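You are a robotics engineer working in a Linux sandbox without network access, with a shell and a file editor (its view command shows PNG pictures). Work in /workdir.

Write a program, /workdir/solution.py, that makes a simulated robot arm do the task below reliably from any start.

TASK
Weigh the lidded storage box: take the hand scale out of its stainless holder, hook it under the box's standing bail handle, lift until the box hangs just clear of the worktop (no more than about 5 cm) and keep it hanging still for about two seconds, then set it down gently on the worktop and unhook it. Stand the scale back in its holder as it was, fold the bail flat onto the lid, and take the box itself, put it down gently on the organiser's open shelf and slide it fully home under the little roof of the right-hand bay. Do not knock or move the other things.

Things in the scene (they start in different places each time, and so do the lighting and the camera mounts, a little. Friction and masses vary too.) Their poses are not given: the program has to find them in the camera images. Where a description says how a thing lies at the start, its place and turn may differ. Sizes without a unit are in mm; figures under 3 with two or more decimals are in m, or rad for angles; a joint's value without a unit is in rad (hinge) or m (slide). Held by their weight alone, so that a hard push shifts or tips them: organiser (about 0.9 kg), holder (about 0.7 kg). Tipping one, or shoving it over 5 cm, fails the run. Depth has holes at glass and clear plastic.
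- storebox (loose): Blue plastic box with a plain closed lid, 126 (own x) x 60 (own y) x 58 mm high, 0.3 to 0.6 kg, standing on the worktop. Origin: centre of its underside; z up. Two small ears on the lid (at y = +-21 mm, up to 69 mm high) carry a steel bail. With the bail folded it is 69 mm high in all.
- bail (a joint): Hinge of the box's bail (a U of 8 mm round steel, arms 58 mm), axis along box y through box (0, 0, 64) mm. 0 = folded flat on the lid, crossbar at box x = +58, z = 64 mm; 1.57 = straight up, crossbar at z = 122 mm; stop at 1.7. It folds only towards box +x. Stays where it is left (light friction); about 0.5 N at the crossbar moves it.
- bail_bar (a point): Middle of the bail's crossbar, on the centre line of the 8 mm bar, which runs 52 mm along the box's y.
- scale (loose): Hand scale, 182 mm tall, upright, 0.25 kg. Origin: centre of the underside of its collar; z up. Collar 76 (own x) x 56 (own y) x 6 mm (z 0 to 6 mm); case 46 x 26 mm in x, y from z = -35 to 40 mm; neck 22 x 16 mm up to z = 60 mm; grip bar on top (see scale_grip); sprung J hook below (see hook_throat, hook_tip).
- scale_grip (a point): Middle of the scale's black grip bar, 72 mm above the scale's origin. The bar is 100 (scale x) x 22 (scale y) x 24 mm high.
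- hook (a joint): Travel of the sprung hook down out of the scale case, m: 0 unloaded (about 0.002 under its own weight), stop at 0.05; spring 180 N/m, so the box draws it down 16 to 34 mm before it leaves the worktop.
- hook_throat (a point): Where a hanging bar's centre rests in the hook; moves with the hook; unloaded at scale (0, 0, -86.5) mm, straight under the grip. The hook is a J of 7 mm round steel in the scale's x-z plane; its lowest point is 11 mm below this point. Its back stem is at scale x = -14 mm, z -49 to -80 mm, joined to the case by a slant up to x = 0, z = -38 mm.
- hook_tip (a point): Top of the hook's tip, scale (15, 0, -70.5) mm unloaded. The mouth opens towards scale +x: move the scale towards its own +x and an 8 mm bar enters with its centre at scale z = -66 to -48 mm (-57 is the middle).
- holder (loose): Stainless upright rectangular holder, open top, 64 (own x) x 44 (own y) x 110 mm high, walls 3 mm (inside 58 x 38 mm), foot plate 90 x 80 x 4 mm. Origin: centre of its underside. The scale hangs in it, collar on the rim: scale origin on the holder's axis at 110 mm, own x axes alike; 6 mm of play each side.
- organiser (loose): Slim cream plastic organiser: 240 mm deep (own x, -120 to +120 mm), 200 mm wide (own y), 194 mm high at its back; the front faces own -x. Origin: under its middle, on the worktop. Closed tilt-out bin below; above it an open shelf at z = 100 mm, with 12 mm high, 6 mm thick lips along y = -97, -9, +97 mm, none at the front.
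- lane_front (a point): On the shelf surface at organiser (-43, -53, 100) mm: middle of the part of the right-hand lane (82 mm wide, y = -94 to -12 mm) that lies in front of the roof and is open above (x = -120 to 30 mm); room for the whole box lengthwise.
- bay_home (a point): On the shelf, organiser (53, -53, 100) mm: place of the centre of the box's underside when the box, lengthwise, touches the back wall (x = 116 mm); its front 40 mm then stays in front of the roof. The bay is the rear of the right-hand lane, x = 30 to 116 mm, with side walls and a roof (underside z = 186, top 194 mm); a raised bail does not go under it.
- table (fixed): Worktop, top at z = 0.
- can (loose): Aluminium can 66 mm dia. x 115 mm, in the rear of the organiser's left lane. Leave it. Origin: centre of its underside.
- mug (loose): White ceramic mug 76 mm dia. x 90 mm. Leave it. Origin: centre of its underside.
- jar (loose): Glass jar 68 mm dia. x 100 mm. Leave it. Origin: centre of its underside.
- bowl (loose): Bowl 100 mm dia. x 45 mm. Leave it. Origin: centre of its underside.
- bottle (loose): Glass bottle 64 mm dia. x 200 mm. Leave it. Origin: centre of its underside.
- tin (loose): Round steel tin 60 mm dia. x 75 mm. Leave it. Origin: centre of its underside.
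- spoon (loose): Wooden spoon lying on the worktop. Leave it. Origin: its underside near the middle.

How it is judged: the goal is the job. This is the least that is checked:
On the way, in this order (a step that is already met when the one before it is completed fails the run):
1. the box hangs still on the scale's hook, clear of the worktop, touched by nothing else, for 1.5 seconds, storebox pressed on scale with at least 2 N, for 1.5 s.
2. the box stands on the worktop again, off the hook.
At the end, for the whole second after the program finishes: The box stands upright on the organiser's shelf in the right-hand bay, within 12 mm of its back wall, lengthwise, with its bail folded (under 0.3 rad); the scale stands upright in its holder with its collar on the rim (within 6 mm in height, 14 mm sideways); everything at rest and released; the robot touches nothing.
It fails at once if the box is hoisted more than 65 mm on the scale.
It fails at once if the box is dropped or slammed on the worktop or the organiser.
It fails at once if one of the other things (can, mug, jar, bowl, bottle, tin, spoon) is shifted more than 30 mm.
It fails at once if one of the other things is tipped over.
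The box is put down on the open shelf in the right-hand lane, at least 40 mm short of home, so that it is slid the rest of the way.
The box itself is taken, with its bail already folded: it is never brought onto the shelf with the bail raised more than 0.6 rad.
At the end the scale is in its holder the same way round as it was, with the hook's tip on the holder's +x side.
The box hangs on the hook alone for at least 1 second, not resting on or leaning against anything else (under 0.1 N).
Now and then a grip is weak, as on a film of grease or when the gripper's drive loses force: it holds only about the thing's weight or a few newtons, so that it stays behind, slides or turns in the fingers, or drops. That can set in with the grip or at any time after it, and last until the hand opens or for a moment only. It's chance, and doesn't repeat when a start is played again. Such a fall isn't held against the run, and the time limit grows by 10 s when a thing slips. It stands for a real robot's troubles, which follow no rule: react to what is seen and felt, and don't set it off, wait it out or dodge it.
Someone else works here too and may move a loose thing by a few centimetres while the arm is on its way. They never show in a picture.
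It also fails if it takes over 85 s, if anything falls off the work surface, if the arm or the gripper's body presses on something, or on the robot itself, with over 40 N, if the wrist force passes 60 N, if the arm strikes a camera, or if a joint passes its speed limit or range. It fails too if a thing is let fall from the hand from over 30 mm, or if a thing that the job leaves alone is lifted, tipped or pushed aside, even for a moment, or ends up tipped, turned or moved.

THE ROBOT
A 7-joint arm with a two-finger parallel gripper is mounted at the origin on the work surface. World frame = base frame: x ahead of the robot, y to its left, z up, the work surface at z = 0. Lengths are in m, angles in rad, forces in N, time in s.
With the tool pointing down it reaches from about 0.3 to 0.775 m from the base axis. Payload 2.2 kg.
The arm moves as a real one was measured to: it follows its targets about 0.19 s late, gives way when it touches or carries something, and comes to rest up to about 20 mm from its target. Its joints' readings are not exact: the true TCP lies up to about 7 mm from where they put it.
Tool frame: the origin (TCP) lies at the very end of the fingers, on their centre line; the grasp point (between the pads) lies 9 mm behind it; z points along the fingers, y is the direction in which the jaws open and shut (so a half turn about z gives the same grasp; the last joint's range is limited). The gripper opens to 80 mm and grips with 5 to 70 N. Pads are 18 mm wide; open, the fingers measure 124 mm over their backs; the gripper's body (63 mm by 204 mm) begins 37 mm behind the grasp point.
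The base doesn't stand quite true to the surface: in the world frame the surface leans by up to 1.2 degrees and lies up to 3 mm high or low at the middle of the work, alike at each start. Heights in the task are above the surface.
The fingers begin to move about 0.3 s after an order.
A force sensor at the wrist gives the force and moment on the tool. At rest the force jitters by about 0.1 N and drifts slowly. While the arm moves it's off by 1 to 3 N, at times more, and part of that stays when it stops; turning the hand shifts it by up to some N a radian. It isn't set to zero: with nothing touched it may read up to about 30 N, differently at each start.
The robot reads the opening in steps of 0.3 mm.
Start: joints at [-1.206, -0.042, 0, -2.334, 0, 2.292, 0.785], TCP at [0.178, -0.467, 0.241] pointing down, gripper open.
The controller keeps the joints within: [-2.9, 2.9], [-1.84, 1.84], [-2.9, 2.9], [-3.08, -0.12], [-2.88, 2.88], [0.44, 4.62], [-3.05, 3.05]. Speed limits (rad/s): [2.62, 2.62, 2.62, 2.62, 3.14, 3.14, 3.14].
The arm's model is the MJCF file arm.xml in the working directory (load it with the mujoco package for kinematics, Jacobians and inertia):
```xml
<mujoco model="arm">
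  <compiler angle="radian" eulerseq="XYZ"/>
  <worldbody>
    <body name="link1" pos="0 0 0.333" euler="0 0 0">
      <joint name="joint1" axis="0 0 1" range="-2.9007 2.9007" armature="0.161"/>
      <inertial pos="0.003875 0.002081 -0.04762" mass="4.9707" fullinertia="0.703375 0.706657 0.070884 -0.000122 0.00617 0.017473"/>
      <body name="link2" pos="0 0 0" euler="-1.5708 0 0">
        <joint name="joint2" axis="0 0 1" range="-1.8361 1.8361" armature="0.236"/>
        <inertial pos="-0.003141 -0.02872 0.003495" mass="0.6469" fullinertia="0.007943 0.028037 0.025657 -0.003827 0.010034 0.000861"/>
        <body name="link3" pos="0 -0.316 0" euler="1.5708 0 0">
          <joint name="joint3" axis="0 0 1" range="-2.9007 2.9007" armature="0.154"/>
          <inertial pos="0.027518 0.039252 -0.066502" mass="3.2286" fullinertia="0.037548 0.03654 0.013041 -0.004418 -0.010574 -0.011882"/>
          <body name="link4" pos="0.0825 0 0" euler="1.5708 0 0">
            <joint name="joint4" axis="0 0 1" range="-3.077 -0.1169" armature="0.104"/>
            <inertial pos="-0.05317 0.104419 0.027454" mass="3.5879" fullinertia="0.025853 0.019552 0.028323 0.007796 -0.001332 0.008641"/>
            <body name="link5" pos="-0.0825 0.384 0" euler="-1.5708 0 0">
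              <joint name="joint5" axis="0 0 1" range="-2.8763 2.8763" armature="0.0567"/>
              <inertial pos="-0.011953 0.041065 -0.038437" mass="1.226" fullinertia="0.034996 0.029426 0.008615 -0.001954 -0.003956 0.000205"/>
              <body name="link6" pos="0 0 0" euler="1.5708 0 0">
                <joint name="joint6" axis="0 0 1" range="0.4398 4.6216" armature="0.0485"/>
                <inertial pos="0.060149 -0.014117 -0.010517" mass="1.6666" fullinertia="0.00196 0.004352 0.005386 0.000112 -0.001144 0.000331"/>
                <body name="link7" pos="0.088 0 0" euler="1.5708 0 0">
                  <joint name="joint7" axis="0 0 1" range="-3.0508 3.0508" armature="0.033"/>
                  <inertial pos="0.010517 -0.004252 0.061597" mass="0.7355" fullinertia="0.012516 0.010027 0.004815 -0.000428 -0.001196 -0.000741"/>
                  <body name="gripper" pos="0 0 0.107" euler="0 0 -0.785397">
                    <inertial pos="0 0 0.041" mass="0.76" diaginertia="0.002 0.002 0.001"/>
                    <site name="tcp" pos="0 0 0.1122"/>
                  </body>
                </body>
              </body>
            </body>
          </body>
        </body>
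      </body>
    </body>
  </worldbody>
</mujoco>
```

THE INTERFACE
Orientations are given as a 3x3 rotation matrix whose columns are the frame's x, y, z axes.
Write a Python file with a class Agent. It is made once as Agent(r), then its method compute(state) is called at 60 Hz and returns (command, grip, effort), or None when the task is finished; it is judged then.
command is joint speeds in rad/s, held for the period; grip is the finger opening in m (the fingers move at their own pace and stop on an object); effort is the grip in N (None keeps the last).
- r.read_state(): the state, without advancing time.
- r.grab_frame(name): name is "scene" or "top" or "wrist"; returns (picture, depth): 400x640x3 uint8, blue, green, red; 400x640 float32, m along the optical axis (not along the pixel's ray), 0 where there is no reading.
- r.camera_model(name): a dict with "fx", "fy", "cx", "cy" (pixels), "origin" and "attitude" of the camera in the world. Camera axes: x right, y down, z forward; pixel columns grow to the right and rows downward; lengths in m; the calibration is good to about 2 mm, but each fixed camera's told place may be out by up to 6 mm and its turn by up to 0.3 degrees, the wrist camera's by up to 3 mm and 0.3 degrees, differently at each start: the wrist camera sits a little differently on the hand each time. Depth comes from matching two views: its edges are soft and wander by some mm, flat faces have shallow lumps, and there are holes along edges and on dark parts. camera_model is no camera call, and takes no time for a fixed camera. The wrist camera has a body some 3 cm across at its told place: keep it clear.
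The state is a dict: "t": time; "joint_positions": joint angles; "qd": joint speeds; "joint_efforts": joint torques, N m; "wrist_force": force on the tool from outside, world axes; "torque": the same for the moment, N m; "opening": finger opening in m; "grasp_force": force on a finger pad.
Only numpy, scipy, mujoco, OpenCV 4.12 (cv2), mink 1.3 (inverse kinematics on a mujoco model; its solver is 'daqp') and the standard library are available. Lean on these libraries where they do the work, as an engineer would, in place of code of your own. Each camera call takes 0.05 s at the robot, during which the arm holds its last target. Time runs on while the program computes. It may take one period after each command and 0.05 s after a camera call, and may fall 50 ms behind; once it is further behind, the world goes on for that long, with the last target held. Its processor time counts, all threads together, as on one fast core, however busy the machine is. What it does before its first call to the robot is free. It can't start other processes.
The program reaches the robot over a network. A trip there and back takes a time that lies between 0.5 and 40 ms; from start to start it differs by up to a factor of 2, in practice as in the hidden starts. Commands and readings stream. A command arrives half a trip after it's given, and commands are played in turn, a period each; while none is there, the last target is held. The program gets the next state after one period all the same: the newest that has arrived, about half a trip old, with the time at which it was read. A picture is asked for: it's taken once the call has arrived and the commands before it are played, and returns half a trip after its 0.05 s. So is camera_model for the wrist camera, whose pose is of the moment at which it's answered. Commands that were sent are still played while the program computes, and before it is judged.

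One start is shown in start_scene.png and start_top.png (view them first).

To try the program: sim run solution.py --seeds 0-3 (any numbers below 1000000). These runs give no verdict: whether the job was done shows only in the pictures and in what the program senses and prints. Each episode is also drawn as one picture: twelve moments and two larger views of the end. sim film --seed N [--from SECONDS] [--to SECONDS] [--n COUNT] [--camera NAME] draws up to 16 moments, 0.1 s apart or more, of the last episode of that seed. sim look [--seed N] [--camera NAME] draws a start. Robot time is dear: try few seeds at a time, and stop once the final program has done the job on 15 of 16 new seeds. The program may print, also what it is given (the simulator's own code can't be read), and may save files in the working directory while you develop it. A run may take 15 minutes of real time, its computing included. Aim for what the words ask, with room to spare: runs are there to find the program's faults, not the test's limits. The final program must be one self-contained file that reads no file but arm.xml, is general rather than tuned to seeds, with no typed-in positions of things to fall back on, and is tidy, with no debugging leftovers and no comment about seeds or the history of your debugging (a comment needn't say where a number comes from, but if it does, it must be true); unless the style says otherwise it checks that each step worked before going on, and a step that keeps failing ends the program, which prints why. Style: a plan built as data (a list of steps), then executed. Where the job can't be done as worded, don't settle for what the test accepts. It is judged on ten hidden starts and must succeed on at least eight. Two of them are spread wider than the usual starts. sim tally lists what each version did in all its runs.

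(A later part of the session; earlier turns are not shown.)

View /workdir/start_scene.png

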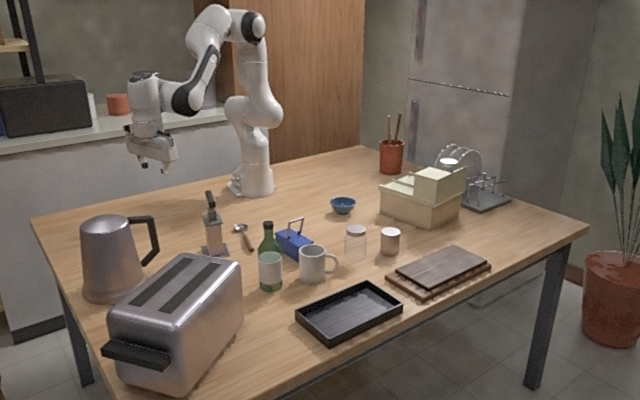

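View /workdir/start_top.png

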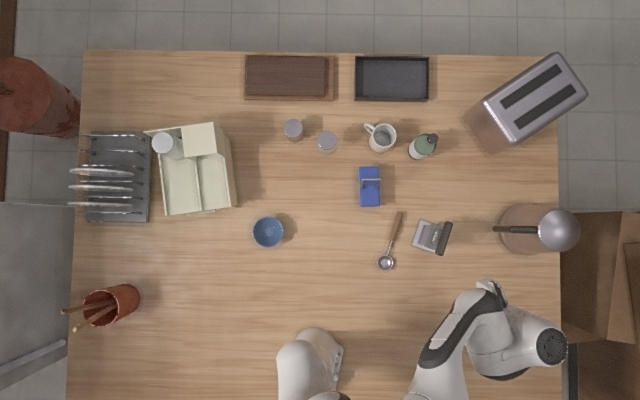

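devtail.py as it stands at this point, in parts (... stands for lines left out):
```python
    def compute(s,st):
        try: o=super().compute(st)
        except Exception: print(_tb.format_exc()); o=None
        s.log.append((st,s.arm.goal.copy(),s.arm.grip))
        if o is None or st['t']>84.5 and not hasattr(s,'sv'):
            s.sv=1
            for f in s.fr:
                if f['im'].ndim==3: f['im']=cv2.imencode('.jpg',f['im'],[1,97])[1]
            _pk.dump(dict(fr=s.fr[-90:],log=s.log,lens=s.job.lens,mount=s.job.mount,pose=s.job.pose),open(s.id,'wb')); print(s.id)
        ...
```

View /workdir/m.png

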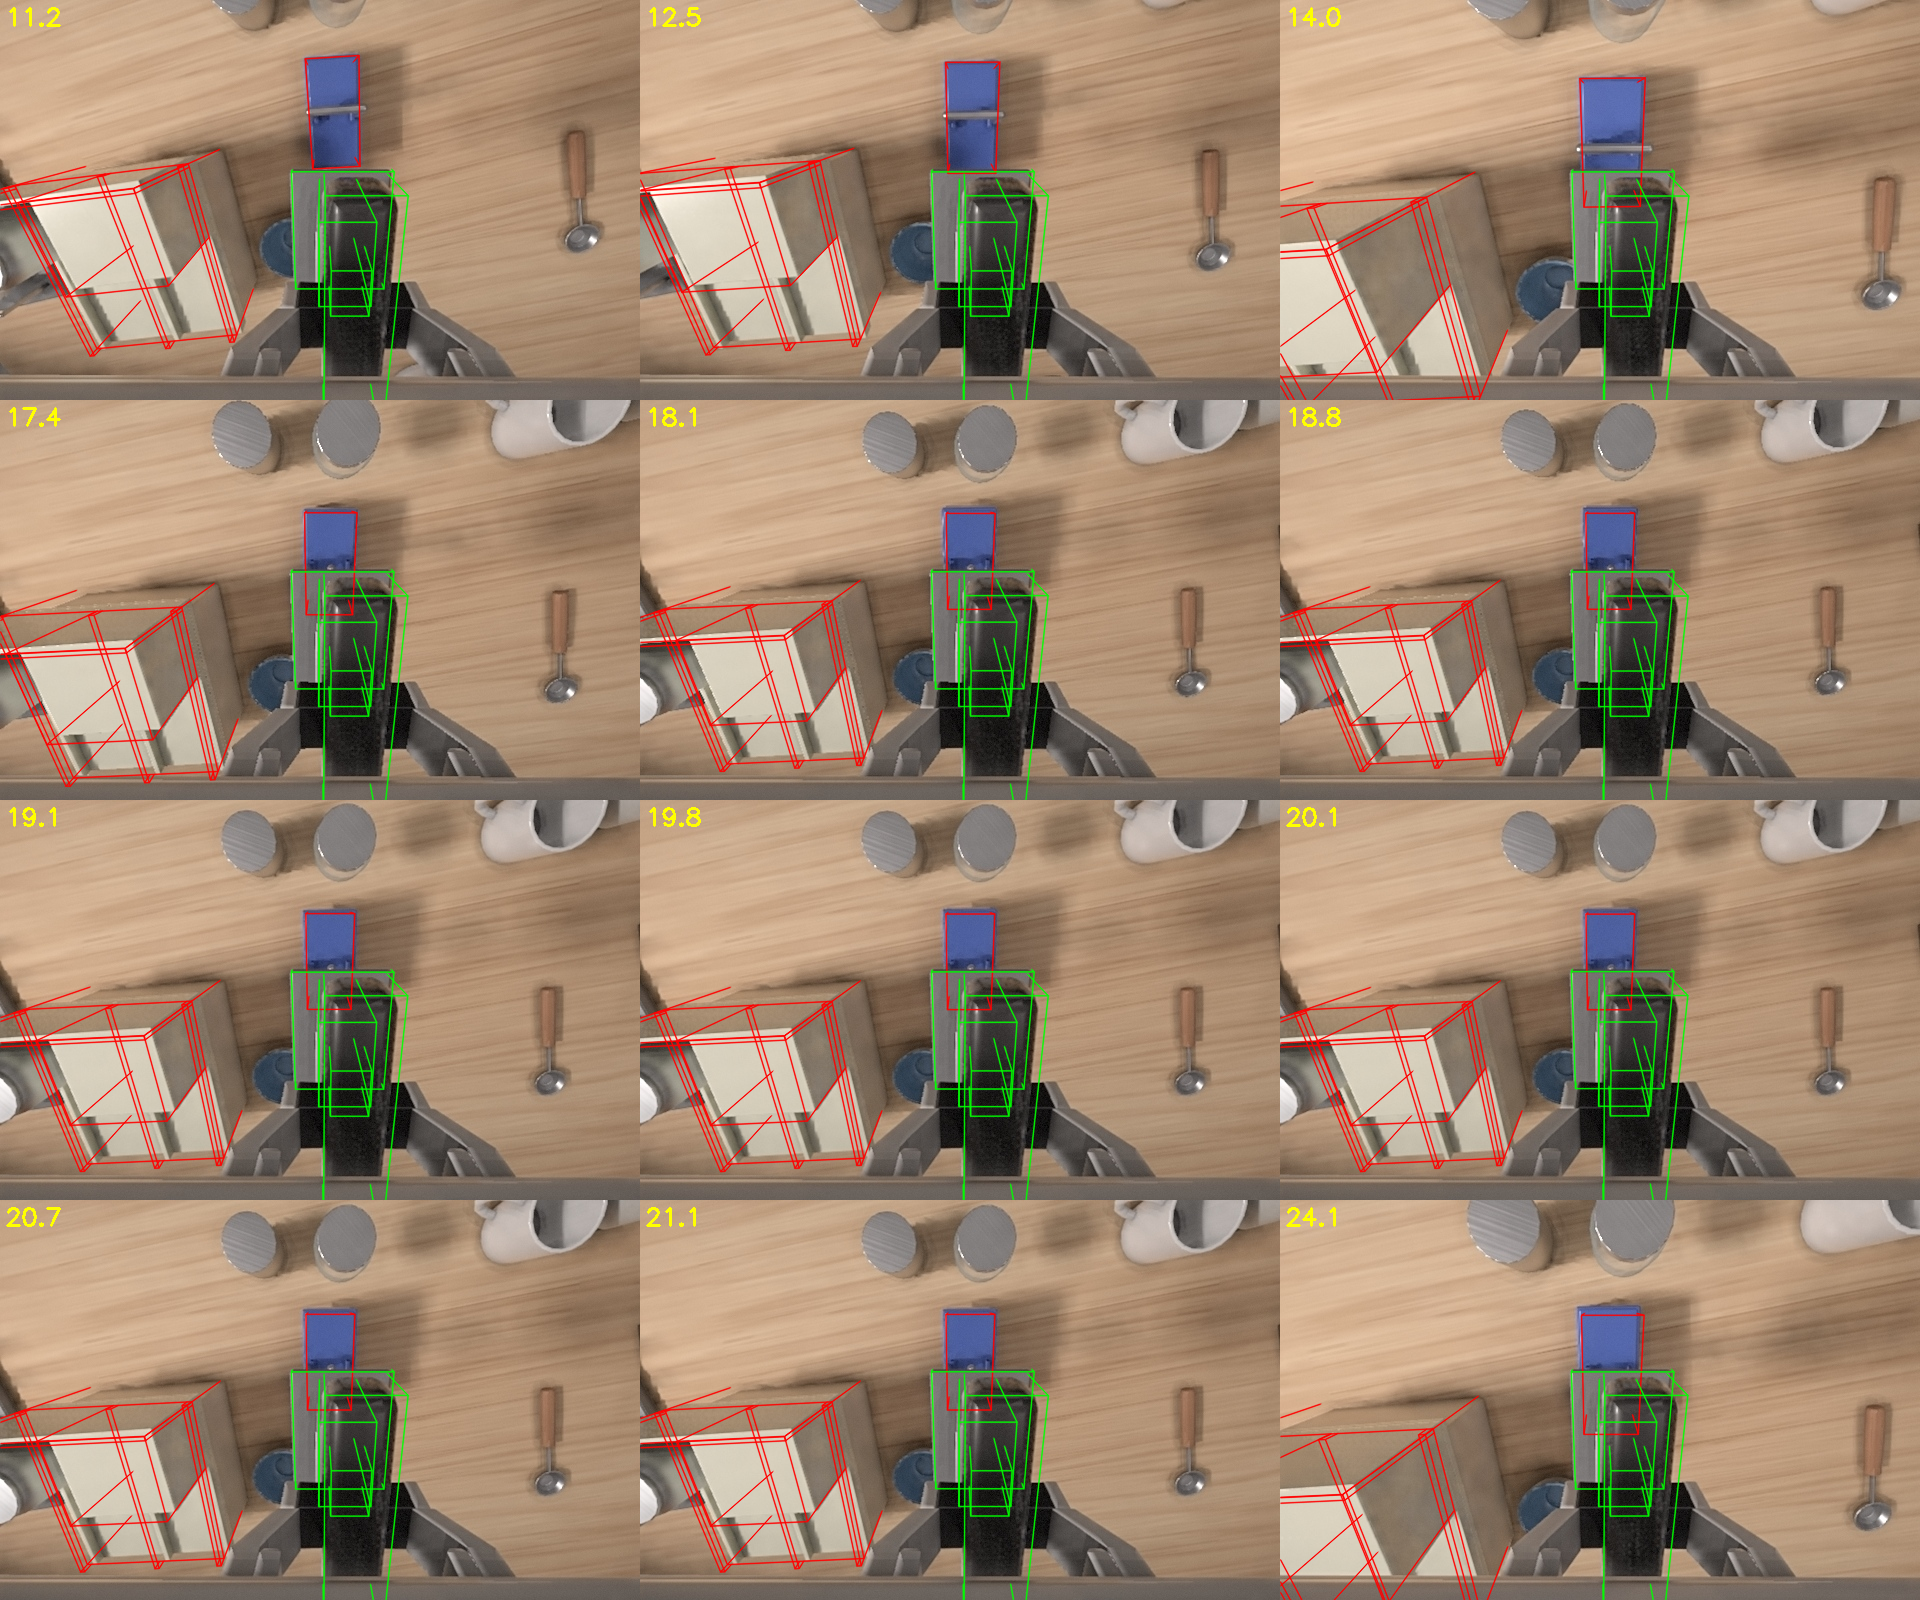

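```bash
cd /workdir; python3 - <<'E'
from rep import *
for k in ('214225518','214225710','214225532'):
    D=load(k);print(k)
    for i,f in enumerate(D['fr']):
        if f['n']=='wrist' and 13<f['st']['t']<27:
            j,v=job(D,i);B=j.pose['box']
            lid=apply(inv(B),v.points[v.smooth&v.blue]);lid=lid[(abs(lid[:,:2])<(.09,.05)).all(1)];lid=lid[abs(lid[:,2]-np.median(lid[:,2]))<.006];m=lid.mean(0)
            s=least_squares(lambda s:(lid-m)@np.r_[-s,1],[0,0],loss='cauchy',f_scale=MM).x
            S=inv(B)@v.tool@j.held
            print('%.1f'%f['st']['t'],m*1e3,np.degrees(s),'far edge',np.percentile(lid[:,0],99).round(4)*1e3,'throat',apply(S,np.array([0,0,-.0885]))*1e3,f['bail'])
E
```

```text
214225518
14.0 [28.06  1.34 57.53] [-0.17  0.01] far edge 62.6 throat [-32.61  -0.08  91.84] 1.4107151724718499
16.7 [35.57 -1.05 57.96] [-0.21  0.05] far edge 64.3 throat [  0.36  -0.26 129.46] 1.4207202446170402
17.4 [36.    0.28 63.28] [1.83 1.41] far edge 65.69999999999999 throat [  0.13  -0.4  147.72] 1.4207202446170402
18.1 [38.98  1.76 87.61] [3.15 1.95] far edge 69.2 throat [  0.96   0.39 171.11] 1.4207202446170402
18.5 [36.2  -0.   84.99] [0.54 0.74] far edge 64.69999999999999 throat [  0.8    0.05 171.08] 1.4207202446170402
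18.8 [38.61  0.74 86.71] [3.23 1.62] far edge 69.1 throat [  0.65   0.03 171.14] 1.4207202446170402
19.1 [36.42  0.68 85.89] [1.31 1.1 ] far edge 65.10000000000001 throat [  1.13   0.03 171.45] 1.4207202446170402
19.5 [37.95  0.69 86.96] [2.35 1.65] far edge 67.7 throat [  1.21   0.15 171.83] 1.4207202446170402
19.8 [37.99  1.06 86.73] [1.86 1.16] far edge 67.7 throat [  1.4   -0.04 171.81] 1.4207202446170402
20.1 [38.07  0.51 86.76] [1.9  1.27] far edge 67.8 throat [  1.51   0.02 171.9 ] 1.4207202446170402
20.4 [38.09  0.76 86.74] [2.03 1.28] far edge 68.0 throat [  1.94   0.18 171.79] 1.4207202446170402
20.7 [38.18  0.94 86.35] [1.96 1.39] far edge 68.1 throat [  1.69   0.15 171.51] 1.4207202446170402
21.1 [38.33  0.85 86.49] [1.96 1.18] far edge 68.2 throat [  1.83   0.17 171.59] 1.4207202446170402
21.4 [38.4   1.07 86.38] [2.   1.27] far edge 68.3 throat [  2.15   0.11 171.47] 1.4207202446170402
24.1 [42.19  3.53 57.33] [-0.29 -0.16] far edge 69.2 throat [ 0.02 -0.35 92.57] 1.4207202446170402
26.7 [14.49  3.31 58.31] [-0.13  0.12] far edge 70.7 throat [-54.35   1.23 156.56] 1.4207202446170402
214225710
13.2 [ 9.46  0.01 58.52] [-0.02  0.14] far edge 61.9 throat [-52.81   0.49 155.69] 1.320669523165136
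14.9 [31.25  0.83 57.58] [-0.28 -0.05] far edge 60.900000000000006 throat [-28.45   0.28  90.04] 1.3306745953103265
17.4 [36.07 -1.44 58.29] [-0.14 -0.02] far edge 64.10000000000001 throat [  0.59   0.94 129.57] 1.3306745953103265
18.1 [33.77  0.72 58.7 ] [0.02 0.87] far edge 61.699999999999996 throat [ -1.3    1.05 147.17] 1.3306745953103265
18.8 [38.19  1.17 83.8 ] [3.49 2.2 ] far edge 67.9 throat [ -0.12   0.73 170.12] 1.3306745953103265
19.6 [38.83  1.32 83.75] [1.96 2.08] far edge 67.3 throat [  1.16   0.29 171.44] 1.3306745953103265
19.9 [38.56  1.2  83.34] [1.42 2.29] far edge 67.3 throat [  1.16   0.3  171.44] 1.3306745953103265
20.2 [38.32  0.93 83.57] [1.89 2.21] far edge 67.3 throat [  1.33   0.24 171.44] 1.3306745953103265
20.6 [38.29  1.   83.52] [1.82 2.26] far edge 67.3 throat [  1.16   0.24 171.46] 1.3306745953103265
20.9 [38.55  0.99 83.55] [1.65 2.21] far edge 67.4 throat [  1.47   0.11 171.52] 1.3306745953103265
21.2 [38.72  1.19 83.66] [1.74 1.94] far edge 67.5 throat [  1.5    0.21 171.6 ] 1.3306745953103265
21.5 [38.82  1.06 83.68] [1.79 2.24] far edge 67.5 throat [  1.53   0.15 171.61] 1.3306745953103265
21.8 [38.89  1.03 83.74] [1.81 2.04] far edge 67.5 throat [  1.41   0.16 171.64] 1.3306745953103265
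24.6 [42.46  3.21 57.32] [-0.41 -0.16] far edge 68.2 throat [-0.31 -0.48 92.71] 1.3306745953103265
26.9 [13.5   2.41 57.99] [-0.12 -0.02] far edge 68.2 throat [-54.1   -0.59 157.09] 1.3306745953103265
214225532
13.7 [29.97  1.77 57.22] [-0.18 -0.  ] far edge 62.9 throat [-32.38   0.12  92.06] 1.4007101003266593
15.6 [36.77 -0.73 57.42] [-0.44  0.09] far edge 62.0 throat [ -0.46   0.62 129.94] 1.4107151724718499
16.3 [39.5   0.46 68.57] [3.6  1.39] far edge 68.8 throat [  0.08   0.02 148.21] 1.4107151724718499
17.0 [40.85  0.05 90.65] [4.59 1.22] far edge 69.9 throat [  0.77  -0.31 170.56] 1.4107151724718499
17.4 [36.18 -0.11 86.95] [-0.95  0.91] far edge 63.2 throat [  0.9   -0.16 170.48] 1.4107151724718499
17.8 [41.87 -0.4  91.23] [4.85 0.99] far edge 70.8 throat [  1.41  -0.25 171.47] 1.4107151724718499
18.1 [38.24 -0.07 88.51] [0.19 0.8 ] far edge 66.10000000000001 throat [  1.7   -0.36 171.5 ] 1.4107151724718499
18.4 [41.23 -0.05 90.57] [3.74 0.83] far edge 70.8 throat [  1.54  -0.35 171.49] 1.4107151724718499
18.7 [39.06  0.13 89.05] [1.16 1.06] far edge 66.60000000000001 throat [  1.76  -0.4  171.46] 1.4107151724718499
19.0 [40.48 -0.06 90.06] [2.89 0.95] far edge 68.8 throat [  1.63  -0.35 171.55] 1.4107151724718499
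19.3 [40.16 -0.1  89.66] [2.07 0.84] far edge 68.8 throat [  1.87  -0.42 171.59] 1.4107151724718499
19.6 [40.    0.13 89.75] [2.21 0.91] far edge 68.9 throat [  1.89  -0.39 171.6 ] 1.4107151724718499
20.0 [39.72  0.27 89.76] [2.1  0.86] far edge 68.7 throat [  1.49  -0.38 171.69] 1.4107151724718499
20.3 [39.81  0.12 89.75] [2.11 0.9 ] far edge 68.6 throat [  1.7   -0.43 171.7 ] 1.4107151724718499
20.6 [39.88  0.11 89.77] [2.07 0.91] far edge 68.6 throat [  1.58  -0.47 171.72] 1.4107151724718499
20.9 [39.9  -0.21 89.58] [2.1  0.94] far edge 68.6 throat [  1.77  -0.32 171.49] 1.4107151724718499
23.7 [42.3   0.57 57.2 ] [-0.44 -0.21] far edge 66.8 throat [-0.17 -0.57 92.71] 1.4107151724718499
25.9 [13.39 -0.24 58.28] [-0.05 -0.16] far edge 66.19999999999999 throat [-53.51   0.13 156.79] 1.4107151724718499
```

```bash
cd /workdir; cat > e4.py <<'E'
from ed import *
s=open('solution.py').read()
i=s.index('class Job:')
open('solution.py','w').write(s[:i]+'''class Job:
    """What is known of the scene, and the steps that change it. The frames of the box and
    the holder are taken with +x away from the robot, whichever way round they really are."""

    SCALE_GRASP = shift(z=56 * MM) @ DOWN   # tool in the scale's frame
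    SCALE_OPENING = 56 * MM
    BOX_GRASP_HEIGHT = 32 * MM
    GRIP_FORCE = 60.0
    STAND_OFF = 42 * MM                     # hook to crossbar, before and after hooking
    HOIST = 80 * MM                         # hook's slack + spring's stretch + 15 to 35 mm
    SET_DOWN_X = -45 * MM                   # the box's place on the open shelf

    def __init__(self, robot, arm):
        self.robot, self.arm = robot, arm
        self.background = self.lens = self.mount = self.worktop = None
        self.pose = {}          # "box", "holder", "organiser"
        self.outline = {}       # their points from above, in their own frames
        self.clutter = None     # points of everything else, in the worktop's frame
        self.held = None        # pose of the held thing in the tool frame
        self.width = None       # finger opening while a thing is held
        self.hook_side = None   # +1 if the mouth opens to the camera's side, else -1
        self.bail = None        # angle from the box frame's +x axis
        self.hooked = self.weighed = self.shelved = False

    # ---- seeing

    def look(self):
        """Wrist view, without the hand itself."""
        picture, depth = self.robot.grab_frame("wrist")
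        self.arm.sense(self.robot.read_state())
        view = View(picture, depth, self.lens, self.mount, stride=2)
        x, _, z = view.points.T
        view.hide((np.abs(x) < 14 * MM) & (z < 3 * MM) | (x < 40 * MM) & (z < -40 * MM))
        view.tool = self.arm.tool()
        view.points = apply(view.tool, view.points)
        self.worktop = find_worktop(view.points[view.smooth], self.worktop)
        return view

    def height(self, pose):
        return (inv(self.worktop) @ pose)[2, 3]

    def locate(self, name, shape, view, level=0.0, least=0.25):
        """Measure a standing thing again, allowing for its having been moved."""
        old = inv(self.worktop) @ self.pose[name]
        base = self.worktop @ shift(*old[:2, 3], level) @ turn(z=yaw_of(old))
        heights = apply(inv(base), view.points)[:, 2]
        own = view.blue if shape is BOX else True
        cell = 4 * MM if shape is ORGANISER else 2.5 * MM
        pose, score = search(shape, view.points[view.seen & (own | (heights < 0.03))], base, 0.07,
                             np.radians(np.arange(-24, 25, 4)), cell, 7 * MM)
        require(score > least, f"the {name} is not where it was last seen")
        pose, _ = refine(shape, view.points[view.smooth & own & (heights > 8 * MM)], pose, ON_WORKTOP,
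                         rims=view.rims(base, shape.levels))
        self.pose[name] = pose
        return pose

    def locate_box(self, view, level=0.0):
        box = self.locate("box", BOX, view, level)
        self.bail = measure_bail(view.points[view.seen & ~view.blue], box)
        return box

    def bail_is_flat(self):
        return self.bail is not None and np.sin(self.bail) < 0.15

    def measure_held(self, shape, view):
        """Update the held thing's pose in the hand, and hide it from the view."""
        points = apply(inv(view.tool), view.points)
        surface = points[view.smooth & view.blue if shape is BOX else view.smooth]
        pose, support = refine(shape, surface, self.held, IN_FINGERS, (16 * MM, 8 * MM, 3 * MM))
        if support < 300:
            raise Slip("the held thing is not seen in the fingers")
        self.held = pose
        view.hide(shape.gap(apply(inv(pose), points)) < 15 * MM)

    def check_grip(self, shape, view):
        """Measure the held thing again; it must not have moved in the fingers."""
        old = self.held
        self.measure_held(shape, view)
        slid, turned = distance(inv(old), inv(self.held)), angle(old, self.held)
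        if slid > 4 * MM or turned > 0.06:
            raise Slip(f"it slid {slid / MM:.0f} mm and turned {turned:.2f} rad in the fingers")

    def hanging_box(self, view):
        """Middle of the lid's visible part, and the height of the box's lowest corner."""
        lid = apply(inv(self.pose["box"]), view.points[view.smooth & view.blue])
        lid = lid[(np.abs(lid[:, :2]) < (0.09, 0.05)).all(1)]
        require(len(lid) > 60, "the box is not under the scale")
        lid = lid[np.abs(lid[:, 2] - np.median(lid[:, 2])) < 6 * MM]
        middle = lid.mean(0)
        slope = least_squares(lambda s: (lid - middle) @ np.r_[-s, 1], [0, 0], loss="cauchy", f_scale=MM).x
        lowest = middle[2] - slope @ middle[:2] - np.abs(slope) @ BOX.halves[0, :2] - BOX.levels[0]
        return middle, lowest

    # ---- getting about

    def obstacles(self, without=None):
        return np.vstack([apply(self.worktop, self.clutter)]
                         + [apply(self.pose[name], points) for name, points in self.outline.items() if name != without])

    def highest(self, a, b, radius, without=None):
        """Height of the tallest thing within `radius` of the way from pose a to pose b."""
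        points = self.obstacles(without)
        way, offsets = b[:2, 3] - a[:2, 3], points[:, :2] - a[:2, 3]
        along = np.clip(offsets @ way / (way @ way + 1e-9), 0, 1)
        return points[np.linalg.norm(offsets - along[:, None] * way, axis=1) < radius, 2].max(initial=0)

    def room(self, tool):
        """Distance between the hand, pointing down, and the nearest thing but the box."""
        local = apply(inv(tool), self.obstacles("box"))
        beside = block_gaps(local[:, :2], HAND_PARTS[:, :2], HAND_PARTS[:, 2:4])
        return np.maximum(beside, local[:, 2:] + HAND_PARTS[:, 4]).min()

    def travel(self, tool, hanging=0.0, radius=0.08, without=None):
        """Go to a pose over whatever is in between; a load hangs `hanging` below the TCP."""
        here = self.arm.goal
        safe = 0.025 + max(self.highest(here, tool, radius, without) + hanging,
                           self.highest(here, tool, 0.14, without) - HAND_PARTS[0, 4])
        way = [at_height(end, safe) for end in (here, tool) if end[2, 3] < safe - MM]
        yield from self.arm.move(*way, tool, overlap=0.3)

    def approach(self, name, measure, place, go=None, tolerance=6 * MM):
        """Go to place(thing's pose) and look, again and again until the two agree."""
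        for move in (go or self.arm.move, *[self.arm.move] * 3):
            yield from move(place(self.pose[name]))
            measure(self.look())
            wanted = place(self.pose[name])
            if distance(wanted, self.arm.goal) < tolerance and angle(wanted, self.arm.goal) < 0.12:
                return
        raise Failure(f"the {name} does not stay in one place")

    def rise(self, by):
        yield from self.arm.move(shift(z=by) @ self.arm.goal, max_force=25)

    # ---- holding

    def grasp(self, shape, thing, width):
        yield from self.arm.fingers(0.0, self.GRIP_FORCE)
        opening = self.arm.state["opening"]
        require(abs(opening - width) < 4 * MM, f"the fingers shut to {opening / MM:.0f} mm")
        x, _, z = (inv(self.arm.tool()) @ thing)[:3, 3]
        self.held, self.width = shift(x, 0, z) @ DOWN, opening
        self.measure_held(shape, self.look())

    def release(self, opening):
        self.held = self.width = None
        yield from self.arm.fingers(opening)

    def watch(self):
        """Called every period: a thing that leaves the fingers lets them shut."""
        if self.width is not None and self.arm.state["opening"] < self.width - 6 * MM:
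            self.held = self.width = None
            raise Slip("it left the fingers")

    def carrying(self, thing):
        """Tool pose that puts the held thing at the given pose."""
        return thing @ inv(self.held)

    def carry_scale(self, tool):
        yield from self.travel(tool, self.held[2, 3] - HOOK_BOTTOM, 0.085, without="holder")

    def over_holder(self, holder, x=0.0):
        """Tool pose with the hook clear above the holder's rim."""
        return self.carrying(holder @ shift(x, 0, RIM - HOOK_BOTTOM + 0.025))

    def over_box(self, box):
        """Tool pose with the hook above the bail, from which the bail is seen past the scale."""
        return self.carrying(box @ shift(-0.055, 0, 0.145 - HOOK_BOTTOM))

    def at_bail(self, x, bail=np.pi / 2):
        """Tool pose with the hook's mouth level with the crossbar and the scale's axis x from it."""
        return self.carrying(self.pose["box"] @ shift(*bail_bar(bail) + (x, 0, -HOOK_MOUTH)))

    # ---- steps

    def survey(self):
        robot = self.robot
        self.background = robot.grab_frame("scene")[0]
        self.lens = robot.camera_model("wrist")
        mount = inv(self.arm.tool()) @ camera_pose(self.lens)
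        hand = View(*robot.grab_frame("wrist"), self.lens, mount)
        self.mount = shift(*-pad_offset(hand.points[hand.smooth])) @ mount

        model = robot.camera_model("top")
        view = View(*robot.grab_frame("top"), model, camera_pose(model))
        self.worktop = find_worktop(view.points[view.smooth], np.eye(4))
        x, y, z = apply(inv(self.worktop), view.points).T
        view.hide((x < 0.1) | (np.hypot(x, y) < 0.2) | (np.hypot(x, y) > 0.9) | (z < -0.02) | (z > 0.3))
        low = z < 0.02
        rest = view.points[view.smooth & ~low & (np.linalg.norm(view.points - self.arm.goal[:3, 3], axis=1) > 0.13)]
        half_turn = np.radians(np.arange(-90, 90, 7.5))
        for name, shape, mask, cell in (("organiser", ORGANISER, view.seen, 8 * MM),
                                        ("box", BOX, view.seen & (view.blue | low), 5 * MM),
                                        ("holder", SCALE_IN_HOLDER, view.seen, 5 * MM)):
            pose, score = search(shape, view.points[mask], self.worktop @ shift(0.45), 0.6, half_turn, cell, 10 * MM)
            require(score > 0.2, f"the top camera does not find the {name}")
            local = apply(inv(pose), rest)
            own = shape.rim_gap(local * (1, 1, 0), band=np.inf) < 15 * MM
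            self.pose[name], self.outline[name], rest = pose, local[own], rest[~own]
        self.clutter = apply(inv(self.worktop), rest)
        yield

    def take_scale(self):
        def measure(view):
            self.locate("holder", SCALE_IN_HOLDER, view)

        def above(height):
            return lambda holder: holder @ shift(z=RIM + height) @ self.SCALE_GRASP

        self.arm.grip = self.SCALE_OPENING
        if distance(self.arm.goal, above(0.05)(self.pose["holder"])) > 0.04:
            yield from self.travel(above(0.095)(self.pose["holder"]))
            measure(self.look())
        yield from self.approach("holder", measure, above(0.045))
        holder = self.pose["holder"]
        yield from self.arm.move(above(0)(holder), max_force=8)
        yield from self.grasp(SCALE, holder @ shift(z=RIM), 22 * MM)
        yield from self.arm.move(self.carrying(holder @ shift(z=RIM + 0.015)), pace=0.6, patience=0.1)
        self.check_grip(SCALE, self.look())
        yield from self.arm.move(self.over_holder(holder), pace=0.8, patience=0)
        self.check_grip(SCALE, self.look())

    def find_hook_side(self):
        """Show the hook broadside to the scene camera."""
        model = self.robot.camera_model("scene")
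        tool = self.over_box(self.pose["box"])
        sight = np.array(model["origin"]) - tool[:3, 3]
        broadside = (np.arctan2(sight[1], sight[0]) - yaw_of(tool)) % np.pi - np.pi / 2
        for slack, away in ((0.45, (0, 0, 0)), (0, (-0.03, 0.05, 0.02)), (0, (0.03, 0.1, 0.04))):
            twist = np.clip(broadside, -slack, slack) - broadside
            yield from self.carry_scale(shift(*away) @ tool @ turn(z=twist))
            picture = self.robot.grab_frame("scene")[0]
            self.check_grip(SCALE, self.look())
            evidence = hook_evidence(self.background, picture, model, self.arm.tool() @ self.held)
            if abs(evidence) > 0.08:
                self.hook_side = np.sign(evidence)
                return
        raise Failure("the scene camera does not make out the hook")

    def hook_bail(self):
        def measure(view):
            self.check_grip(SCALE, view)
            self.locate_box(view)
            require(self.bail is not None and abs(self.bail - np.pi / 2) < 0.8, "the bail is not standing")

        def entry(_):
            return self.at_bail(-self.hook_side * self.STAND_OFF, self.bail)

        def descend(tool):
            yield from self.arm.move(at_height(tool, self.arm.goal[2, 3]), tool, max_force=6)

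        yield from self.approach("box", measure, self.over_box, self.carry_scale, tolerance=0.03)
        if self.hook_side > 0:
            yield from self.approach("box", measure, entry, descend)
        else:  # from the far side the scale hides the bail
            yield from descend(entry(None))
        self.hooked = True
        yield from self.arm.move(self.at_bail(0, self.bail), pace=0.6, max_force=6, patience=0.2)

    def weigh(self):
        # The bar trails the hook as the bail is drawn upright: lead it a little.
        hooked = self.at_bail(np.clip(-0.4 * bail_bar(self.bail)[0], -4 * MM, 4 * MM))
        empty = self.arm.force()
        for lift, pace in ((HOOK_MOUTH - HOOK_THROAT + 10 * MM, 0.55), (self.HOIST - 20 * MM, 0.4), (self.HOIST, 0.4)):
            yield from self.arm.move(shift(z=lift) @ hooked, pace=pace, patience=0)
            self.check_grip(SCALE, self.look())
        began = still_since = self.arm.state["t"]
        last = np.full(3, np.inf)
        while self.arm.state["t"] - still_since < 2.1:
            require(self.arm.state["t"] - began < 8, "the box does not come to rest on the hook")
            yield from self.arm.wait(0.25)
            view = self.look()
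            self.check_grip(SCALE, view)
            middle, clearance = self.hanging_box(view)
            require(clearance > 3 * MM, "the box does not hang clear of the worktop")
            if np.linalg.norm(middle - last) > 1.5 * MM:
                still_since = self.arm.state["t"]
            last = middle
        print(f"The box weighs about {(empty - self.arm.force())[2] / 9.81:.2f} kg "
              f"and hung {clearance / MM:.0f} mm clear.")
        self.weighed = True

    def unhook(self):
        """Lower the box on the spring, then draw the hook out backwards and up."""
        yield from self.arm.move(shift(z=0.01) @ self.at_bail(0), pace=0.3, patience=0)
        self.measure_held(SCALE, self.look())
        out = self.at_bail(-self.hook_side * self.STAND_OFF)
        yield from self.arm.move(self.at_bail(0), patience=0.3)
        yield from self.arm.move(out, pace=0.7, max_force=6, patience=0)
        top = self.over_box(self.pose["box"])
        yield from self.arm.move(at_height(out, top[2, 3]), top, pace=0.8, max_force=6, patience=0)
        view = self.look()
        self.measure_held(SCALE, view)
        require(abs(self.height(self.locate_box(view))) < 4 * MM, "the box is not standing on the worktop")
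        self.hooked = False

    def return_scale(self):
        def measure(view):
            self.measure_held(SCALE, view)
            self.locate("holder", HOLDER, view, least=0.1)

        scale = inv(self.pose["holder"]) @ self.arm.goal @ self.held
        if np.hypot(*scale[:2, 3]) > 0.015 or scale[2, 3] > RIM - HOOK_BOTTOM:
            yield from self.approach("holder", measure, lambda holder: self.over_holder(holder, -0.03),
                                     self.carry_scale)
            yield from self.arm.move(self.over_holder(self.pose["holder"]), patience=0.2)
            self.measure_held(SCALE, self.look())
        holder = self.pose["holder"]
        for height, pace in ((min(0.045, scale[2, 3] - RIM), 0.9), (3 * MM, 0.7)):
            yield from self.arm.move(self.carrying(holder @ shift(z=RIM + height)), pace=pace, max_force=6,
                                     patience=0.2)
            self.measure_held(SCALE, self.look())
        yield from self.arm.feel(-holder[:3, 2], 9 * MM, 0.015, 2.5)
        yield from self.release(self.SCALE_OPENING)
        yield from self.arm.move(holder @ shift(z=RIM + 0.06) @ self.SCALE_GRASP, patience=0)
        seated = self.locate("holder", SCALE_IN_HOLDER, self.look())
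        require(abs(self.height(seated)) < 4 * MM, "the scale's collar is not on the rim")

    def fold_bail(self):
        """Push the crossbar over with the side of the shut fingertips, then press it down."""
        def leaning():
            return self.bail if side > 0 else np.pi - self.bail

        def tip(bail, dx, dz):
            x, _, z = bail_bar(bail)
            return self.pose["box"] @ shift(side * (x + dx), 0, z + dz) @ DOWN @ turn(z=twist)

        self.arm.grip = 0.0
        yield from self.approach("box", self.locate_box, lambda box: box @ shift(-0.025, 0, 0.175) @ DOWN,
                                 self.travel, tolerance=0.015)
        require(self.bail is not None, "the bail is not seen")
        if self.bail_is_flat():
            return

        # The box looks alike from both ends. The bail's stop is 0.13 rad past upright,
        # so the side to which it leans or lets itself be pushed further is its folding side.
        behind, under = -PAD_HALF_WIDTH - BAIL_WIRE, -9 * MM
        first = -1 if self.bail > np.pi / 2 + 0.2 else 1
        for side in (first, -first):
            pressing = self.pose["box"] @ shift(side * BAIL_ARM, 0, BAIL_HINGE) @ DOWN
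            twist = max((0.0, 0.5, -0.5, np.pi / 2, -np.pi / 2),
                        key=lambda a: min(0.02, self.room(pressing @ turn(z=a))) - 0.002 * abs(a))
            if leaning() < 0.75:
                break
            start = tip(leaning(), behind - 10 * MM, under)
            yield from self.arm.move(at_height(start, self.arm.goal[2, 3]), start, max_force=8, patience=0.2)
            if leaning() < 1.35:
                break
            yield from self.arm.move(tip(1.27, behind, under), pace=0.6, max_force=8, patience=0.2)
            self.locate_box(self.look())
            require(self.bail is not None, "the bail is not seen")
            if leaning() < 1.38:
                break
            yield from self.arm.move(start, shift(z=0.04) @ start)
        else:
            raise Failure("the bail folds to neither side")

        if leaning() >= 0.75:
            arc = [tip(bail, behind, under) for bail in (1.1, 0.85, 0.6) if bail < leaning()]
            yield from self.arm.move(*arc, overlap=0.5, pace=0.7, max_force=8, patience=0)
            yield from self.arm.move(tip(0.6, behind - 7 * MM, under), tip(0.6, behind - 7 * MM, 18 * MM),
                                     tip(0.6, 2 * MM, 20 * MM), patience=0)
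        else:
            yield from self.arm.move(tip(0.6, 2 * MM, 30 * MM), patience=0)
        yield from self.arm.move(tip(0.07, -2 * MM, BAIL_WIRE), pace=0.7, max_force=8, patience=0)
        yield from self.arm.feel(-self.pose["box"][:3, 2], 9 * MM, 0.02, 2.5)
        self.arm.grip = OPEN
        above = self.pose["box"] @ shift(z=0.105) @ DOWN @ turn(z=twist)
        yield from self.arm.move(at_height(self.arm.goal, above[2, 3]), above, patience=0)
        self.locate_box(self.look())
        require(self.bail_is_flat(), "the bail is not flat on the lid")

    def take_box(self):
        self.arm.grip = OPEN
        grasps = [shift(x * MM, 0, self.BOX_GRASP_HEIGHT + z * MM) @ DOWN
                  for x in (0, -8, 8, -16, 16) for z in (0, 7)]
        grasp = max(grasps, key=lambda g: min(0.008, self.room(self.pose["box"] @ g)))
        yield from self.approach("box", self.locate_box, lambda box: box @ shift(z=0.055) @ grasp)
        require(self.bail_is_flat(), "the bail is not flat on the lid")
        require(self.arm.state["opening"] > OPEN - 3 * MM, "the fingers are not open")
        box = self.pose["box"]
        yield from self.arm.move(box @ shift(z=0.04) @ grasp, box @ grasp, max_force=8, patience=0.3)
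        yield from self.grasp(BOX, box, 60 * MM)
        yield from self.arm.move(self.carrying(box @ shift(z=0.015)), pace=0.6, patience=0.2)
        self.check_grip(BOX, self.look())

    def shelve_box(self):
        def measure(view):
            self.measure_held(BOX, view)
            self.locate("organiser", ORGANISER, view, least=0.1)

        def above(height, x=self.SET_DOWN_X):
            return lambda organiser: self.carrying(organiser @ shift(x, LANE_Y, SHELF + height))

        # Come in from the front, where the box passes low and well clear of the roof.
        yield from self.travel(above(0.05, -0.10)(self.pose["organiser"]), self.held[2, 3], 0.095, without="box")
        measure(self.look())
        yield from self.approach("organiser", measure, above(0.03))
        organiser = self.pose["organiser"]
        yield from self.arm.move(above(3 * MM)(organiser), pace=0.5, max_force=7, patience=0.2)
        yield from self.set_box_down()
        self.shelved = True

    def set_box_down(self):
        yield from self.arm.feel(-self.worktop[:3, 2], 10 * MM, 0.015, 3.0)
        self.pose["box"] = self.arm.tool() @ self.held
        yield from self.release(OPEN)

    def slide_home(self):
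        """Push on the box's end with both fingertips, the hand leaning away from the roof."""
        def pusher(box_x, z=0.028, y=LANE_Y):
            return (self.pose["organiser"] @ shift(box_x - BOX.halves[0, 0] - PAD_HALF_WIDTH, y, SHELF + z)
                    @ turn(y=-0.25) @ DOWN)

        def box_place():
            view = self.look()
            self.locate("organiser", ORGANISER, view, least=0.1)
            place = inv(self.pose["organiser"]) @ self.locate("box", BOX, view, SHELF, least=0.1)
            require(abs(place[1, 3] - LANE_Y) < 13 * MM and abs(place[2, 3] - SHELF) < 4 * MM,
                    "the box does not stand in the lane")
            return place[:2, 3]

        ready = pusher((inv(self.pose["organiser"]) @ self.pose["box"])[0, 3] - 0.018, 0.09)
        yield from self.arm.move(at_height(self.arm.goal, ready[2, 3]), patience=0)
        self.arm.grip = 0.03
        yield from self.arm.move(ready, patience=0.2)
        x, y = box_place()
        yield from self.arm.move(pusher(x - 0.018, y=y), pusher(x - 2 * MM, y=y), max_force=8, patience=0)
        if x < HOME_X - 8 * MM:
            yield from self.arm.move(pusher(HOME_X - 8 * MM), pace=0.4, max_force=9, patience=0)
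        forward = self.pose["organiser"][:3, 0]
        yield from self.arm.feel(forward, 13 * MM, 0.009, 1.6, run_in=0.35)
        yield from self.arm.move(shift(*-0.025 * forward) @ self.arm.goal, pusher(HOME_X - 0.035, 0.09))
        gap = HOME_X - box_place()[0]
        require(gap < 4 * MM, f"the box stands {gap / MM:.0f} mm short of home")
        print(f"The box is home, {abs(gap) / MM:.1f} mm from the back wall as seen.")

    # ---- recoveries: each returns the name of the step to go on with

    def look_again(self):
        yield from self.arm.wait(0.5)
        return "survey"

    def restore_scale(self):
        """Get the scale back into its holder and the hand empty."""
        yield from self.arm.wait(0.15)
        if self.held is None:
            self.hooked = False
            yield from self.release(OPEN)
            yield from self.travel(self.pose["holder"] @ shift(z=RIM + 0.095) @ self.SCALE_GRASP)
            seated = self.locate("holder", SCALE_IN_HOLDER, self.look())
            if abs(self.height(seated)) > 4 * MM:
                return "take the scale"
        else:
            self.measure_held(SCALE, self.look())
            if self.hooked:
                yield from self.unhook()
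            yield from self.return_scale()
        return "fold the bail" if self.weighed else "take the scale"

    def hook_again(self):
        if self.hooked:
            yield from self.unhook()
        else:
            yield from self.rise(max(0, self.over_box(self.pose["box"])[2, 3] - self.arm.goal[2, 3]))
        return "find the hook's side"

    def aim_again(self):
        if self.held is None:
            return (yield from self.restore_scale())
        yield from self.rise(max(0, self.over_holder(self.pose["holder"])[2, 3] - self.arm.goal[2, 3]))
        return "return the scale"

    def restore_box(self):
        """Get the box standing free and the hand empty above it."""
        yield from self.arm.wait(0.15)
        if self.held is not None:
            self.measure_held(BOX, self.look())
            if self.height(self.arm.goal @ self.held) > 0.04:
                yield from self.rise(0.02)
                return "put the box on the shelf"
            yield from self.arm.move(self.carrying(self.pose["box"] @ shift(z=3 * MM)), pace=0.5)
            yield from self.set_box_down()
        else:
            yield from self.release(OPEN)
        yield from self.rise(0.07)
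        self.locate_box(self.look())
        return "take the box" if self.bail_is_flat() else "fold the bail"

    def push_again(self):
        yield from self.arm.move(shift(*-0.02 * self.pose["organiser"][:3, 0]) @ self.arm.goal, max_force=25)
        return "slide the box home"


# ---------------------------------------------------------------- the plan

Step = namedtuple("Step", "name action after_failure after_slip", defaults=[None])

PLAN = [
    Step("survey", Job.survey, Job.look_again),
    Step("take the scale", Job.take_scale, Job.restore_scale),
    Step("find the hook's side", Job.find_hook_side, Job.restore_scale),
    Step("hook the bail", Job.hook_bail, Job.hook_again, Job.restore_scale),
    Step("weigh the box", Job.weigh, Job.hook_again, Job.restore_scale),
    Step("set the box down and unhook", Job.unhook, Job.restore_scale),
    Step("return the scale", Job.return_scale, Job.aim_again),
    Step("fold the bail", Job.fold_bail, Job.restore_box),
    Step("take the box", Job.take_box, Job.restore_box),
    Step("put the box on the shelf", Job.shelve_box, Job.restore_box),
    Step("slide the box home", Job.slide_home, Job.push_again),
]
MAX_FAILURES = 4  # of one step, its recoveries included


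class Agent:
    def __init__(self, r):
        self.arm = Arm()
        self.job = Job(r, self.arm)
        self.program = self.execute(PLAN)

    def compute(self, state):
        self.arm.sense(state)
        try:
            next(self.program)
        except StopIteration:
            return None
        return self.arm.command(), self.arm.grip, self.arm.effort

    def say(self, text):
        print(f"{self.arm.state['t']:5.1f} s  {text}")

    def perform(self, action):
        """Run a step or a recovery, watching the grip all the while."""
        running = action(self.job)
        while True:
            try:
                next(running)
            except StopIteration as end:
                return end.value
            yield
            self.job.watch()

    def execute(self, plan):
        names, failures = [step.name for step in plan], Counter()
        index, recovery = 0, None
        while index < len(plan):
            step = plan[index]
            try:
                if recovery:
                    index, recovery = names.index((yield from self.perform(recovery))), None
                else:
                    yield from self.perform(step.action)
                    self.say(f"done: {step.name}")
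                    index += 1
            except Failure as failure:
                self.say(f"could not {step.name}: {failure}")
                failures[step.name] += 1
                if failures[step.name] >= MAX_FAILURES:
                    self.say(f"giving up: the step '{step.name}' keeps failing")
                    return
                recovery = (isinstance(failure, Slip) and step.after_slip) or step.after_failure
''')
sub('''    def rim_gap(self, points):
        """Signed distance of points from the outline of the top face at their height."""''','''    def rim_gap(self, points, band=8 * MM):
        """Signed distance of points from the outline of the top faces within `band` of their height."""''')
sub('self.blocks[:, 5]) < 8 * MM, gaps','self.blocks[:, 5]) < band, gaps')
sub('''def find_worktop(points):
    """Frame whose x-y plane is the worktop."""''','''def find_worktop(points, known):
    """Frame whose x-y plane is the worktop; the known one if too little of it is in view."""''')
sub('''    require(len(points) > 200, "the worktop is not in view")
''','''    if len(points) < 2000:
        return known
''')
sub('''    def settle(self, tolerance=1.5 * MM, patience=0.7):
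''','''    def settle(self, patience):
        """Let the arm catch up, then wait at most `patience` for it to rest on its goal."""
''')
sub('< tolerance and np.abs(self.state["qd"])','< 1.5 * MM and np.abs(self.state["qd"])')
sub('overlap=0.35, settle=True)','overlap=0.35, patience=0.5)')
sub('''        if settle:
            yield from self.settle()
''','''        yield from self.settle(patience)
''')
between('    def feel(','    def fingers','''    def feel(self, direction, travel, speed, force, run_in=0.0):
        """Creep along a direction until the resistance grows by `force` over what it
        was after `run_in` seconds, or the travel is used up."""
        rest = self.force()
        for t in np.arange(0, travel / speed + 2 * self.DELAY, DT):
            if t < travel / speed:
                self.goal = shift(*direction * speed * DT) @ self.goal
            yield
            if t < run_in:
                rest = self.force()
            elif (rest - self.force()) @ direction > force:
                self.stop()
                return

''')
sub('''        self.grip, self.effort = opening, effort
        yield from self.wait(0.4)''','''        self.grip, self.effort = opening, effort
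        yield from self.wait(0.45)''')
sub('''        self.hooked = self.weighed = self.shelved = False''','''        self.hooked = self.weighed = False''')
sub('''        self.shelved = True\n''','')
sub('''        s.log.append((st,s.arm.goal.copy(),s.arm.grip))''','''        s.log.append((st,s.arm.goal.copy(),s.arm.grip))
        w=s.job.width is not None and st['grasp_force']<45
        if w!=getattr(s,'w',False) and s.job.width is not None: print('   [%.2f grasp force %.0f]'%(st['t'],st['grasp_force']))
        s.w=w''',f='devtail.py')
E
python3 e4.py; sh go.sh 5-8
```

```text
seed 5: ran (62.91 s, 2.91 s of it while the program computed)
  peaks (forces smoothed over 0.04 s; joint_speed as a share of its limit): {'wrist_N': 8.94, 'joint_speed': 0.39}
  printed:
      0.5 s  done: survey
      8.0 s  done: take the scale
     10.2 s  done: find the hook's side
     14.4 s  done: hook the bail
    The box weighs about 0.49 kg and hung 23 mm clear.
     20.4 s  done: weigh the box
     25.2 s  done: set the box down and unhook
     31.7 s  done: return the scale
     39.8 s  done: fold the bail
     43.7 s  done: take the box
     50.0 s  done: put the box on the shelf
     56.8 s  could not slide the box home: the box stands 28 mm short of home
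    The box is home, 0.2 mm from the back wall as seen.
     61.4 s  done: slide the box home
    d/r214563492.pkl
seed 6: ran (59.14 s, 2.97 s of it while the program computed)
  peaks (forces smoothed over 0.04 s; joint_speed as a share of its limit): {'wrist_N': 9.42, 'joint_speed': 0.52}
  printed:
      0.4 s  done: survey
       [4.78 grasp force 34]
       [5.08 grasp force 60]
      6.7 s  done: take the scale
      8.4 s  done: find the hook's side
     11.4 s  done: hook the bail
    The box weighs about 0.58 kg and hung 19 mm clear.
     17.3 s  done: weigh the box
     22.2 s  done: set the box down and unhook
     28.9 s  done: return the scale
     36.7 s  done: fold the bail
     40.4 s  done: take the box
     46.7 s  done: put the box on the shelf
     53.3 s  could not slide the box home: the box stands 29 mm short of home
    The box is home, 0.2 mm from the back wall as seen.
     57.6 s  done: slide the box home
    d/r214563492.pkl
seed 7: ran (63.12 s, 2.83 s of it while the program computed)
  peaks (forces smoothed over 0.04 s; joint_speed as a share of its limit): {'wrist_N': 9.38, 'joint_speed': 0.58}
  printed:
      0.4 s  done: survey
      7.8 s  done: take the scale
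     10.1 s  done: find the hook's side
     13.8 s  done: hook the bail
    The box weighs about 0.58 kg and hung 20 mm clear.
     19.7 s  done: weigh the box
     24.5 s  done: set the box down and unhook
     31.6 s  done: return the scale
     40.1 s  done: fold the bail
     43.7 s  done: take the box
     49.6 s  done: put the box on the shelf
     56.4 s  could not slide the box home: the box stands 26 mm short of home
    The box is home, 0.1 mm from the back wall as seen.
     61.6 s  done: slide the box home
    d/r214563493.pkl
seed 8: ran (64.53 s, 3.07 s of it while the program computed)
  peaks (forces smoothed over 0.04 s; joint_speed as a share of its limit): {'wrist_N': 8.97, 'joint_speed': 0.51}; upsets: ['storebox was moved 16 mm at 32.6 s']
  printed:
      0.4 s  done: survey
      7.4 s  done: take the scale
      9.3 s  done: find the hook's side
     13.4 s  done: hook the bail
    The box weighs about 0.45 kg and hung 24 mm clear.
     19.3 s  done: weigh the box
     24.1 s  done: set the box down and unhook
     30.9 s  done: return the scale
     40.2 s  done: fold the bail
     43.6 s  done: take the box
     51.1 s  done: put the box on the shelf
     57.8 s  could not slide the box home: the box stands 26 mm short of home
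    The box is home, 0.2 mm from the back wall as seen.
     63.0 s  done: slide the box home
    d/r214563544.pkl
seed 5 drawn, picture: /workdir/pics/film_12_5.png
seed 6 drawn, picture: /workdir/pics/film_12_6.png
seed 7 drawn, picture: /workdir/pics/film_12_7.png
seed 8 drawn, picture: /workdir/pics/film_12_8.png
4 run
```

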